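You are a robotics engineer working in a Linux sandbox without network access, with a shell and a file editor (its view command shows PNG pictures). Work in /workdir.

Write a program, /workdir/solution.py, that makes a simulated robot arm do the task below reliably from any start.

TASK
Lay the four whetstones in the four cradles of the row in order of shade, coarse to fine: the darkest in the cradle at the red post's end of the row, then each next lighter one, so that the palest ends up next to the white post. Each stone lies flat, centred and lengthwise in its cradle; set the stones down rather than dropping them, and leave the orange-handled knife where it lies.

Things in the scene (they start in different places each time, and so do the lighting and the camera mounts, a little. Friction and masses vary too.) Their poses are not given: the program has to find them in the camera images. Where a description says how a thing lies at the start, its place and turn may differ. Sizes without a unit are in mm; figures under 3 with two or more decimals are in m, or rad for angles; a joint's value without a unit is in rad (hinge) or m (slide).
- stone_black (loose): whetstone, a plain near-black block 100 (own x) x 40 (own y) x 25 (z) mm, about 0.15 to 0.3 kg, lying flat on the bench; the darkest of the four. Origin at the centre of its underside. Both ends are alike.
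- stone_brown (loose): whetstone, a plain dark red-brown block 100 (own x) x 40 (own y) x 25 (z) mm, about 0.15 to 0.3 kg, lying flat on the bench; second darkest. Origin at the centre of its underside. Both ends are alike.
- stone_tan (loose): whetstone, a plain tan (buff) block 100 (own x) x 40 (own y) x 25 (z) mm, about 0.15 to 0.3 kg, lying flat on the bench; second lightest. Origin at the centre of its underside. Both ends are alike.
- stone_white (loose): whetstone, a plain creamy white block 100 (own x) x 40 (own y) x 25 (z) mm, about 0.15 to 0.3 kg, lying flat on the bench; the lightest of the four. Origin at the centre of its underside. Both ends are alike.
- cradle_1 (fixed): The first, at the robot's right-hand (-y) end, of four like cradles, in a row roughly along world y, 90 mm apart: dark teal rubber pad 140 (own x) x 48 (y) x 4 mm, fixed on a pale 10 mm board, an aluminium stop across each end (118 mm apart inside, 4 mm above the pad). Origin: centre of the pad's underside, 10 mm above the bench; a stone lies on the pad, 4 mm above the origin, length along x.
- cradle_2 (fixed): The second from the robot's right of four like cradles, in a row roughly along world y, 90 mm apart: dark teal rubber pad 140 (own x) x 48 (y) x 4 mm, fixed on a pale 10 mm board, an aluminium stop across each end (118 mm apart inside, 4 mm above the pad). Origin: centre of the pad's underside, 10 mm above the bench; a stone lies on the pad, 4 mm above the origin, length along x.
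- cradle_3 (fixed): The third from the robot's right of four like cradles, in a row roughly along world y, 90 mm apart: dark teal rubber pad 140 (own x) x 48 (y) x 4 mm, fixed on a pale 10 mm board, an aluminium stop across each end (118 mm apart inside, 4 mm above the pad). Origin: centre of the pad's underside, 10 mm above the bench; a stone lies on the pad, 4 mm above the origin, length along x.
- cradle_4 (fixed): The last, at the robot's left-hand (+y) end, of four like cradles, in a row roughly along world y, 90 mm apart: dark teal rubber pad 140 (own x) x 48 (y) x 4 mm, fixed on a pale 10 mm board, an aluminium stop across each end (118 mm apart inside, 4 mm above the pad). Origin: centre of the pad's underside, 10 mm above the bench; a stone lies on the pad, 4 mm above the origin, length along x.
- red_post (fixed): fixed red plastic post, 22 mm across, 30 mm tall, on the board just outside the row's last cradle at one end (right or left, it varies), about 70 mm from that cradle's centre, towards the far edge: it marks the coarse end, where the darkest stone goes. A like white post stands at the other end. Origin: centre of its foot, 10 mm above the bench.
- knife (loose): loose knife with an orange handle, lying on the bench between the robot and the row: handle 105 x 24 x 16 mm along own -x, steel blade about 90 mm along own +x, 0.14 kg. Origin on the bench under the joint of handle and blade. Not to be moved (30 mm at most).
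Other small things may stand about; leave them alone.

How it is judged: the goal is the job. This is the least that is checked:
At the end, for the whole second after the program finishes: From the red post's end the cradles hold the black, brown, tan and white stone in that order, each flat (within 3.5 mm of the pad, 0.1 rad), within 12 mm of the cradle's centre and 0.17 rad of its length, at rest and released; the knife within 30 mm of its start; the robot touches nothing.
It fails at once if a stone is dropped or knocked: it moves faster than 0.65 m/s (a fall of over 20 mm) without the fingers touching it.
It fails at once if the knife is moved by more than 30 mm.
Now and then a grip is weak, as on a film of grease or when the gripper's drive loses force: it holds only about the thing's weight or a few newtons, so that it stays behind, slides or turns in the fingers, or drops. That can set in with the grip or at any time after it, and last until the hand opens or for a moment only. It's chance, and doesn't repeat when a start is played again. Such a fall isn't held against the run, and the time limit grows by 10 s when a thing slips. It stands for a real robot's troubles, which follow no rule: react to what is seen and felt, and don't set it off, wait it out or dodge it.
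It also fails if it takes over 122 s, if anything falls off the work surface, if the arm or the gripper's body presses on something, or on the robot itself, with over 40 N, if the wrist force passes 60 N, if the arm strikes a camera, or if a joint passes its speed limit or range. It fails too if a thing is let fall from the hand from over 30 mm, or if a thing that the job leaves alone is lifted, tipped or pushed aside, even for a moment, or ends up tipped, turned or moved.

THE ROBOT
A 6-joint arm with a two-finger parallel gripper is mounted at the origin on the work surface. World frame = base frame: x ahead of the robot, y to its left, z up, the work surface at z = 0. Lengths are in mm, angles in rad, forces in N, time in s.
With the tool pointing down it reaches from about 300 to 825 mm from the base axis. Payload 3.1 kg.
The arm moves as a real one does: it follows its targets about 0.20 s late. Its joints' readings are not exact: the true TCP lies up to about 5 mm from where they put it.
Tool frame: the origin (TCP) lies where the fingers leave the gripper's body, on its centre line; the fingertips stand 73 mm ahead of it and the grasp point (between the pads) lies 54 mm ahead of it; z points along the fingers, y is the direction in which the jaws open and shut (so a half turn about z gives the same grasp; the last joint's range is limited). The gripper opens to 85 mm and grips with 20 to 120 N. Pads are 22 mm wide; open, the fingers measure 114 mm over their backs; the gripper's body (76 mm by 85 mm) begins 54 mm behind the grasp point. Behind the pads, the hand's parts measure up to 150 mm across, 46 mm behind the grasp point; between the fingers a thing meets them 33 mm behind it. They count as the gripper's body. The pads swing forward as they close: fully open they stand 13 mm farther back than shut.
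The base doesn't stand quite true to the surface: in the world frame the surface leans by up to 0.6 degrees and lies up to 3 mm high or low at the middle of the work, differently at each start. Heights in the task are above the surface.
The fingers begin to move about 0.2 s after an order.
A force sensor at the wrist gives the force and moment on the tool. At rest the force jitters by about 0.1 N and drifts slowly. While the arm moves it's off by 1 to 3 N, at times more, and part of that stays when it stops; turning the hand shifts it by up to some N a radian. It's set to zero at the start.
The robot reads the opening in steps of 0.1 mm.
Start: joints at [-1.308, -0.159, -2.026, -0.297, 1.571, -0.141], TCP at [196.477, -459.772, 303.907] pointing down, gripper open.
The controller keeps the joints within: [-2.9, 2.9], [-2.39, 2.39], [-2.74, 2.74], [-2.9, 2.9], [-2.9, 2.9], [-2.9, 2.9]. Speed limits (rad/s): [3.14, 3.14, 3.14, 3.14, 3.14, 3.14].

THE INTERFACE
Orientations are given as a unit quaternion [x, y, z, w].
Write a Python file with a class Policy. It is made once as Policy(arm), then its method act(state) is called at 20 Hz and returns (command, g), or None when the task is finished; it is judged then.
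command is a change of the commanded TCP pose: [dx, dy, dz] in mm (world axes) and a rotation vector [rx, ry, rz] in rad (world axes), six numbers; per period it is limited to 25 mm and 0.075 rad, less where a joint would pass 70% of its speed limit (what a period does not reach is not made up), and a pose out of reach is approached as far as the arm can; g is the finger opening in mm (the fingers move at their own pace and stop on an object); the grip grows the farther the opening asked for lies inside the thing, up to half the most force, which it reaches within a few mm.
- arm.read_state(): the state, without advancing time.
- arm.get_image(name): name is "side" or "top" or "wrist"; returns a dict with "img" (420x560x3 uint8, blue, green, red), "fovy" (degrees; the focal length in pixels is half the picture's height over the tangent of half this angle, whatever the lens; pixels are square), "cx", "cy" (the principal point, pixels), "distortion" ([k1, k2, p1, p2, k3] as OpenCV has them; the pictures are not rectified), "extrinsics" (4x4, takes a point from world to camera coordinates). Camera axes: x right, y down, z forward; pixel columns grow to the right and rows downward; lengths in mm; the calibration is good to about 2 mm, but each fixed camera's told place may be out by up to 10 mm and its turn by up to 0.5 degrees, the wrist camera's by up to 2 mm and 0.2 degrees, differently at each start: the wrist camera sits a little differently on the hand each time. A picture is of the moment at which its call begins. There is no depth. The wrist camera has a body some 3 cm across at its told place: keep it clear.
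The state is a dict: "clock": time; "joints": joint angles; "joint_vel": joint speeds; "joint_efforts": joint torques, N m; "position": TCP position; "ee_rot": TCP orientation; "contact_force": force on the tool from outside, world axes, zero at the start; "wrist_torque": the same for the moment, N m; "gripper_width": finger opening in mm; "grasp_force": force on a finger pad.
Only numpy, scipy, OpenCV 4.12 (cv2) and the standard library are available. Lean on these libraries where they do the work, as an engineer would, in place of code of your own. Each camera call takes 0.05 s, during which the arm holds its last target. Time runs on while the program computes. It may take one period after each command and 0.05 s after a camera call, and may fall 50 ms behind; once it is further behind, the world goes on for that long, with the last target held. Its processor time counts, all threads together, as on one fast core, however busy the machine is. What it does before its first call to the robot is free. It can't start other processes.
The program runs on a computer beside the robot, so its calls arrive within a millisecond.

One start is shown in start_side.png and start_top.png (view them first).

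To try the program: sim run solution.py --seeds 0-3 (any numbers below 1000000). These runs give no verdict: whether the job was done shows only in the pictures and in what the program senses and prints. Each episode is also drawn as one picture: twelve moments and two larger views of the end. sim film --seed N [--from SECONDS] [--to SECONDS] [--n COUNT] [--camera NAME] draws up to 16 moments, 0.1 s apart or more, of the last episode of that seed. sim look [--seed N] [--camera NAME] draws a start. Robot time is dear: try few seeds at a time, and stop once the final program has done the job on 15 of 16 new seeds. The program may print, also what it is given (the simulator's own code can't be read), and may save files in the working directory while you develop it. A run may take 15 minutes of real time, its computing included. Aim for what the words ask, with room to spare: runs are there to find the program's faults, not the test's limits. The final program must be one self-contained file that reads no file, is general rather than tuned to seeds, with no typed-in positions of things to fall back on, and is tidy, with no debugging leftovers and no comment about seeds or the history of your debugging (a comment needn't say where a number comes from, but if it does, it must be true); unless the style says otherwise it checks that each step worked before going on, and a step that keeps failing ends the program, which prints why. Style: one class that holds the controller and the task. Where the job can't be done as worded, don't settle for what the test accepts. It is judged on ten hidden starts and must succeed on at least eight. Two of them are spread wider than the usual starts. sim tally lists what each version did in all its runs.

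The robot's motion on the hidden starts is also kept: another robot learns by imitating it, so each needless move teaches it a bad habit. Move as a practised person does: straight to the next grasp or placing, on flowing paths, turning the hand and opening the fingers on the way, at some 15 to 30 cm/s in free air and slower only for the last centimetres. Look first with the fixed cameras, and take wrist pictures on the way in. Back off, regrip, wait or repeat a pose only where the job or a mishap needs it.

View /workdir/start_side.png

View /workdir/start_top.png

```bash
cd /workdir; ls -la; sim --help; sim run --help; sim look --help; sim film --help; python3 -V; nproc
```

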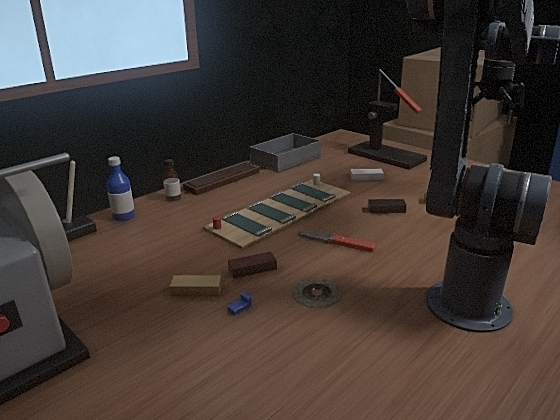

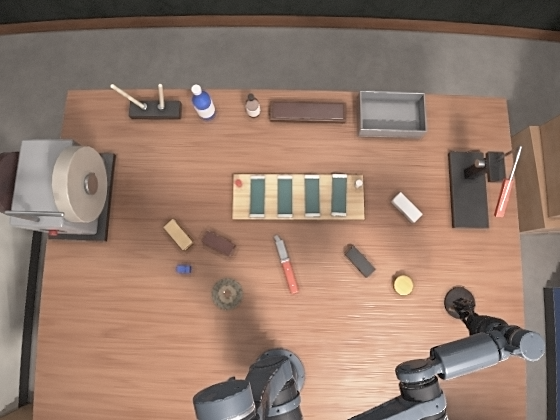

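```text
total 684
drwxr-xr-x  3 agent agent   4096 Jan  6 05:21 .
drwxr-xr-x 23 root  root    4096 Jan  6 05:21 ..
drwxr-xr-x  2 agent agent   4096 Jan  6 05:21 pics
-rw-r--r--  1 agent agent 380442 Jan  1  1970 start_side.png
-rw-r--r--  1 agent agent 304299 Jan  1  1970 start_top.png
usage: sim [-h] {run,look,film,tally} ...

positional arguments:
  {run,look,film,tally}

options:
  -h, --help            show this help message and exit
usage: sim run [-h] [--seeds SEEDS] [--film] program

positional arguments:
  program

options:
  -h, --help     show this help message and exit
  --seeds SEEDS
  --film
usage: sim look [-h] [--seed SEED] [--camera CAMERA]

options:
  -h, --help       show this help message and exit
  --seed SEED
  --camera CAMERA
usage: sim film [-h] [--seed SEED] [--from START] [--to STOP] [--n N]
                [--camera CAMERA]

options:
  -h, --help       show this help message and exit
  --seed SEED
  --from START
  --to STOP
  --n N
  --camera CAMERA
Python 3.13.15
4
```

```bash
cd /workdir; for s in 0 1 2 3 4 5 6 7; do sim look --seed $s --camera top; done; sim look --seed 0 --camera wrist; sim look --seed 0;  ls pics; sim tally
```

```text
picture: /workdir/pics/look_1.png
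picture: /workdir/pics/look_2.png
picture: /workdir/pics/look_3.png
picture: /workdir/pics/look_4.png
picture: /workdir/pics/look_5.png
picture: /workdir/pics/look_6.png
picture: /workdir/pics/look_7.png
picture: /workdir/pics/look_8.png
picture: /workdir/pics/look_9.png
picture: /workdir/pics/look_10.png
look_1.png
look_10.png
look_2.png
look_3.png
look_4.png
look_5.png
look_6.png
look_7.png
look_8.png
look_9.png
no runs yet
```

```bash
cd /workdir; python3 -c "
import cv2,numpy as np
I=[cv2.imread(f'pics/look_{i}.png') for i in range(1,11)]
print([i.shape for i in I])
cv2.imwrite('m.png',np.vstack([np.hstack(I[0:3]),np.hstack(I[3:6]),np.hstack(I[6:9])]))"
```

View /workdir/m.png

```text
[(420, 560, 3), (420, 560, 3), (420, 560, 3), (420, 560, 3), (420, 560, 3), (420, 560, 3), (420, 560, 3), (420, 560, 3), (420, 560, 3), (420, 560, 3)]
```

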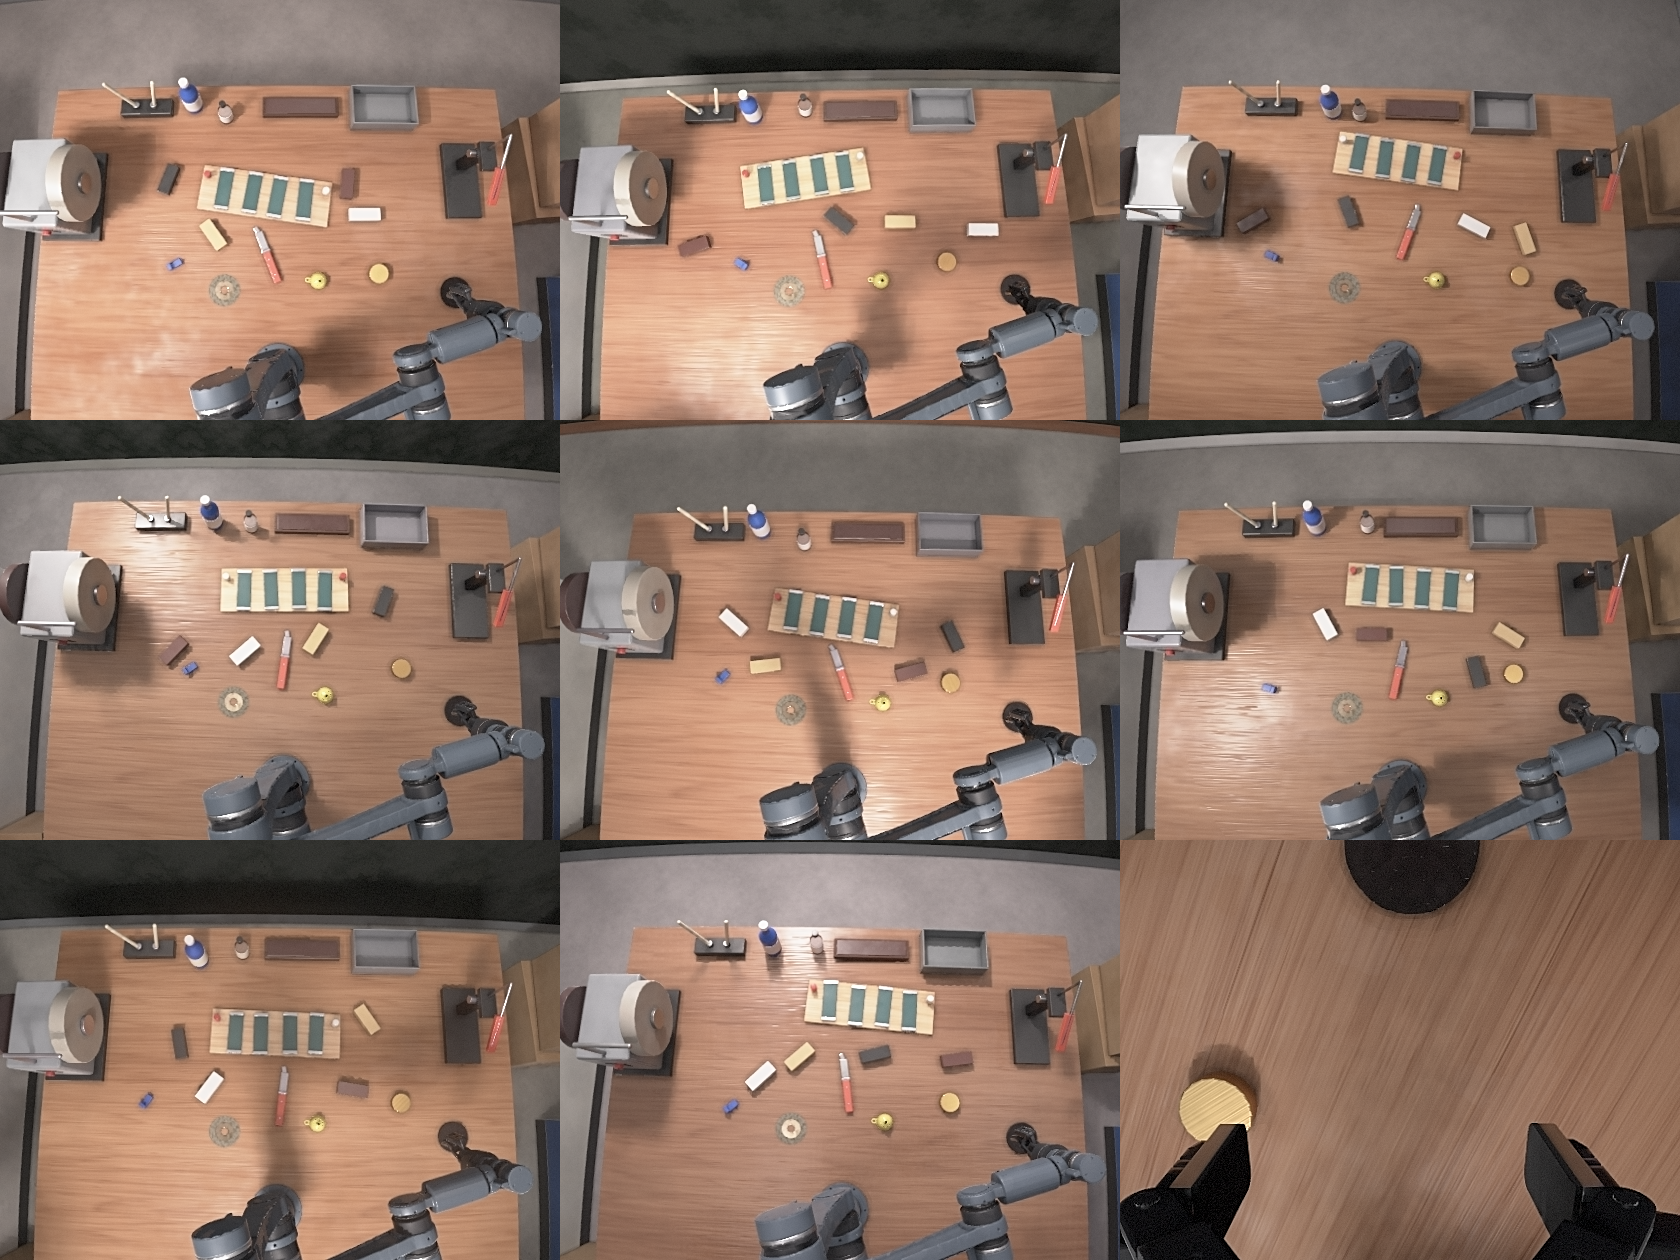

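```bash
cd /workdir; mkdir -p data; cat > probe.py <<'E'
import pickle, numpy as np, os, time
class Policy:
    def __init__(s, arm): s.arm=arm
    def act(s, st):
        d={n:s.arm.get_image(n) for n in ("top","side","wrist")}
        d['state']=st
        import zlib
        k=zlib.crc32(np.asarray(d['top']['extrinsics']).tobytes())
        print('key',k)
        pickle.dump(d,open(f'data/s_{k}.pkl','wb'))
        np.set_printoptions(precision=3,suppress=True)
        for n in ("top","side","wrist"):
            print(n,{k:v for k,v in d[n].items() if k!='img'}, np.linalg.inv(d[n]['extrinsics'])[:3,3])
        print(st)
E
sim run probe.py --seeds 0-1; ls data pics
```

```text
seed 0: ran (1.45 s)
  peaks (forces smoothed over 0.04 s; joint_speed as a share of its limit): {'wrist_N': 0.03, 'joint_speed': 0.0}
  printed:
    key 3205801417
    top {'fovy': 60.53881523807029, 'cx': 278.8785622484643, 'cy': 209.79409506319388, 'distortion': array([-0.085,  0.   ,  0.   ,  0.   ,  0.   ]), 'extrinsics': array([[  -0.01 ,   -1.   ,   -0.004,    0.038],
           [  -0.986,    0.011,   -0.166,  502.259],
           [   0.166,    0.002,   -0.986, 1102.636],
           [   0.   ,    0.   ,    0.   ,    1.   ]])} [ 312.645   -7.901 1170.582]
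    side {'fovy': 48.265126216085584, 'cx': 282.43182273959866, 'cy': 208.30122168703136, 'distortion': array([-0.066,  0.   ,  0.   ,  0.   ,  0.   ]), 'extrinsics': array([[ -0.698,  -0.716,   0.012, 346.67 ],
           [ -0.32 ,   0.297,  -0.9  , 190.137],
           [  0.641,  -0.632,  -0.436, 891.82 ],
           [  0.   ,   0.   ,   0.   ,   1.   ]])} [-268.739  755.2    555.993]
    wrist {'fovy': 48.34521955847561, 'cx': 269.93404157414477, 'cy': 204.96861187748263, 'distortion': array([-0.059,  0.   ,  0.   ,  0.   ,  0.   ]), 'extrinsics': array([[ -0.919,  -0.395,  -0.003,  -0.458],
           [ -0.379,   0.882,   0.281, 441.03 ],
           [ -0.108,   0.259,  -0.96 , 516.062],
           [  0.   ,   0.   ,   0.   ,   1.   ]])} [ 222.644 -522.709  371.528]
    {'clock': 0.0, 'joints': array([-1.307, -0.159, -2.026, -0.289,  1.573, -0.141]), 'joint_vel': array([-0.001, -0.001,  0.001, -0.   , -0.001, -0.   ]), 'joint_efforts': array([ -0.012, -23.38 ,  27.686,  -4.63 ,  -0.007,   0.015]), 'position': array([ 196.985, -458.22 ,  302.146]), 'ee_rot': array([ 0.835, -0.551, -0.002, -0.004]), 'contact_force': array([0., 0., 0.]), 'wrist_torque': array([-0.   , -0.001,  0.   ]), 'grasp_force': 0.0, 'gripper_width': 85.40999999999998}
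seed 1: ran (1.45 s)
  peaks (forces smoothed over 0.04 s; joint_speed as a share of its limit): {'wrist_N': 0.04, 'joint_speed': 0.0}
  printed:
    key 3266026491
    top {'fovy': 60.53881523807029, 'cx': 278.8785622484643, 'cy': 209.79409506319388, 'distortion': array([-0.085,  0.   ,  0.   ,  0.   ,  0.   ]), 'extrinsics': array([[  -0.02 ,   -1.   ,   -0.006,   24.604],
           [  -0.986,    0.021,   -0.166,  492.878],
           [   0.166,    0.003,   -0.986, 1120.818],
           [   0.   ,    0.   ,    0.   ,    1.   ]])} [ 299.818   11.347 1187.328]
    side {'fovy': 48.265126216085584, 'cx': 282.43182273959866, 'cy': 208.30122168703136, 'distortion': array([-0.066,  0.   ,  0.   ,  0.   ,  0.   ]), 'extrinsics': array([[ -0.713,  -0.701,  -0.012, 359.601],
           [ -0.303,   0.324,  -0.896, 180.131],
           [  0.632,  -0.636,  -0.443, 910.738],
           [  0.   ,   0.   ,   0.   ,   1.   ]])} [-264.461  772.506  569.647]
    wrist {'fovy': 48.34521955847561, 'cx': 269.93404157414477, 'cy': 204.96861187748263, 'distortion': array([-0.059,  0.   ,  0.   ,  0.   ,  0.   ]), 'extrinsics': array([[ -0.92 ,  -0.391,  -0.003,  -0.273],
           [ -0.375,   0.881,   0.287, 437.636],
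           [ -0.109,   0.265,  -0.958, 514.686],
           [  0.   ,   0.   ,   0.   ,   1.   ]])} [ 220.218 -522.348  367.537]
    {'clock': 0.0, 'joints': array([-1.311, -0.158, -2.033, -0.289,  1.573, -0.141]), 'joint_vel': array([ 0.001, -0.001, -0.001, -0.   ,  0.001,  0.001]), 'joint_efforts': array([  0.16 , -23.494,  18.274,  -4.457,   0.043,   0.035]), 'position': array([ 194.655, -457.375,  298.638]), 'ee_rot': array([ 0.834, -0.552, -0.005, -0.005]), 'contact_force': array([0., 0., 0.]), 'wrist_torque': array([0.009, 0.006, 0.004]), 'grasp_force': 0.0, 'gripper_width': 85.40999999999998}
2 run
data:
s_3205801417.pkl
s_3266026491.pkl

pics:
look_1.png
look_10.png
look_2.png
look_3.png
look_4.png
look_5.png
look_6.png
look_7.png
look_8.png
look_9.png
```

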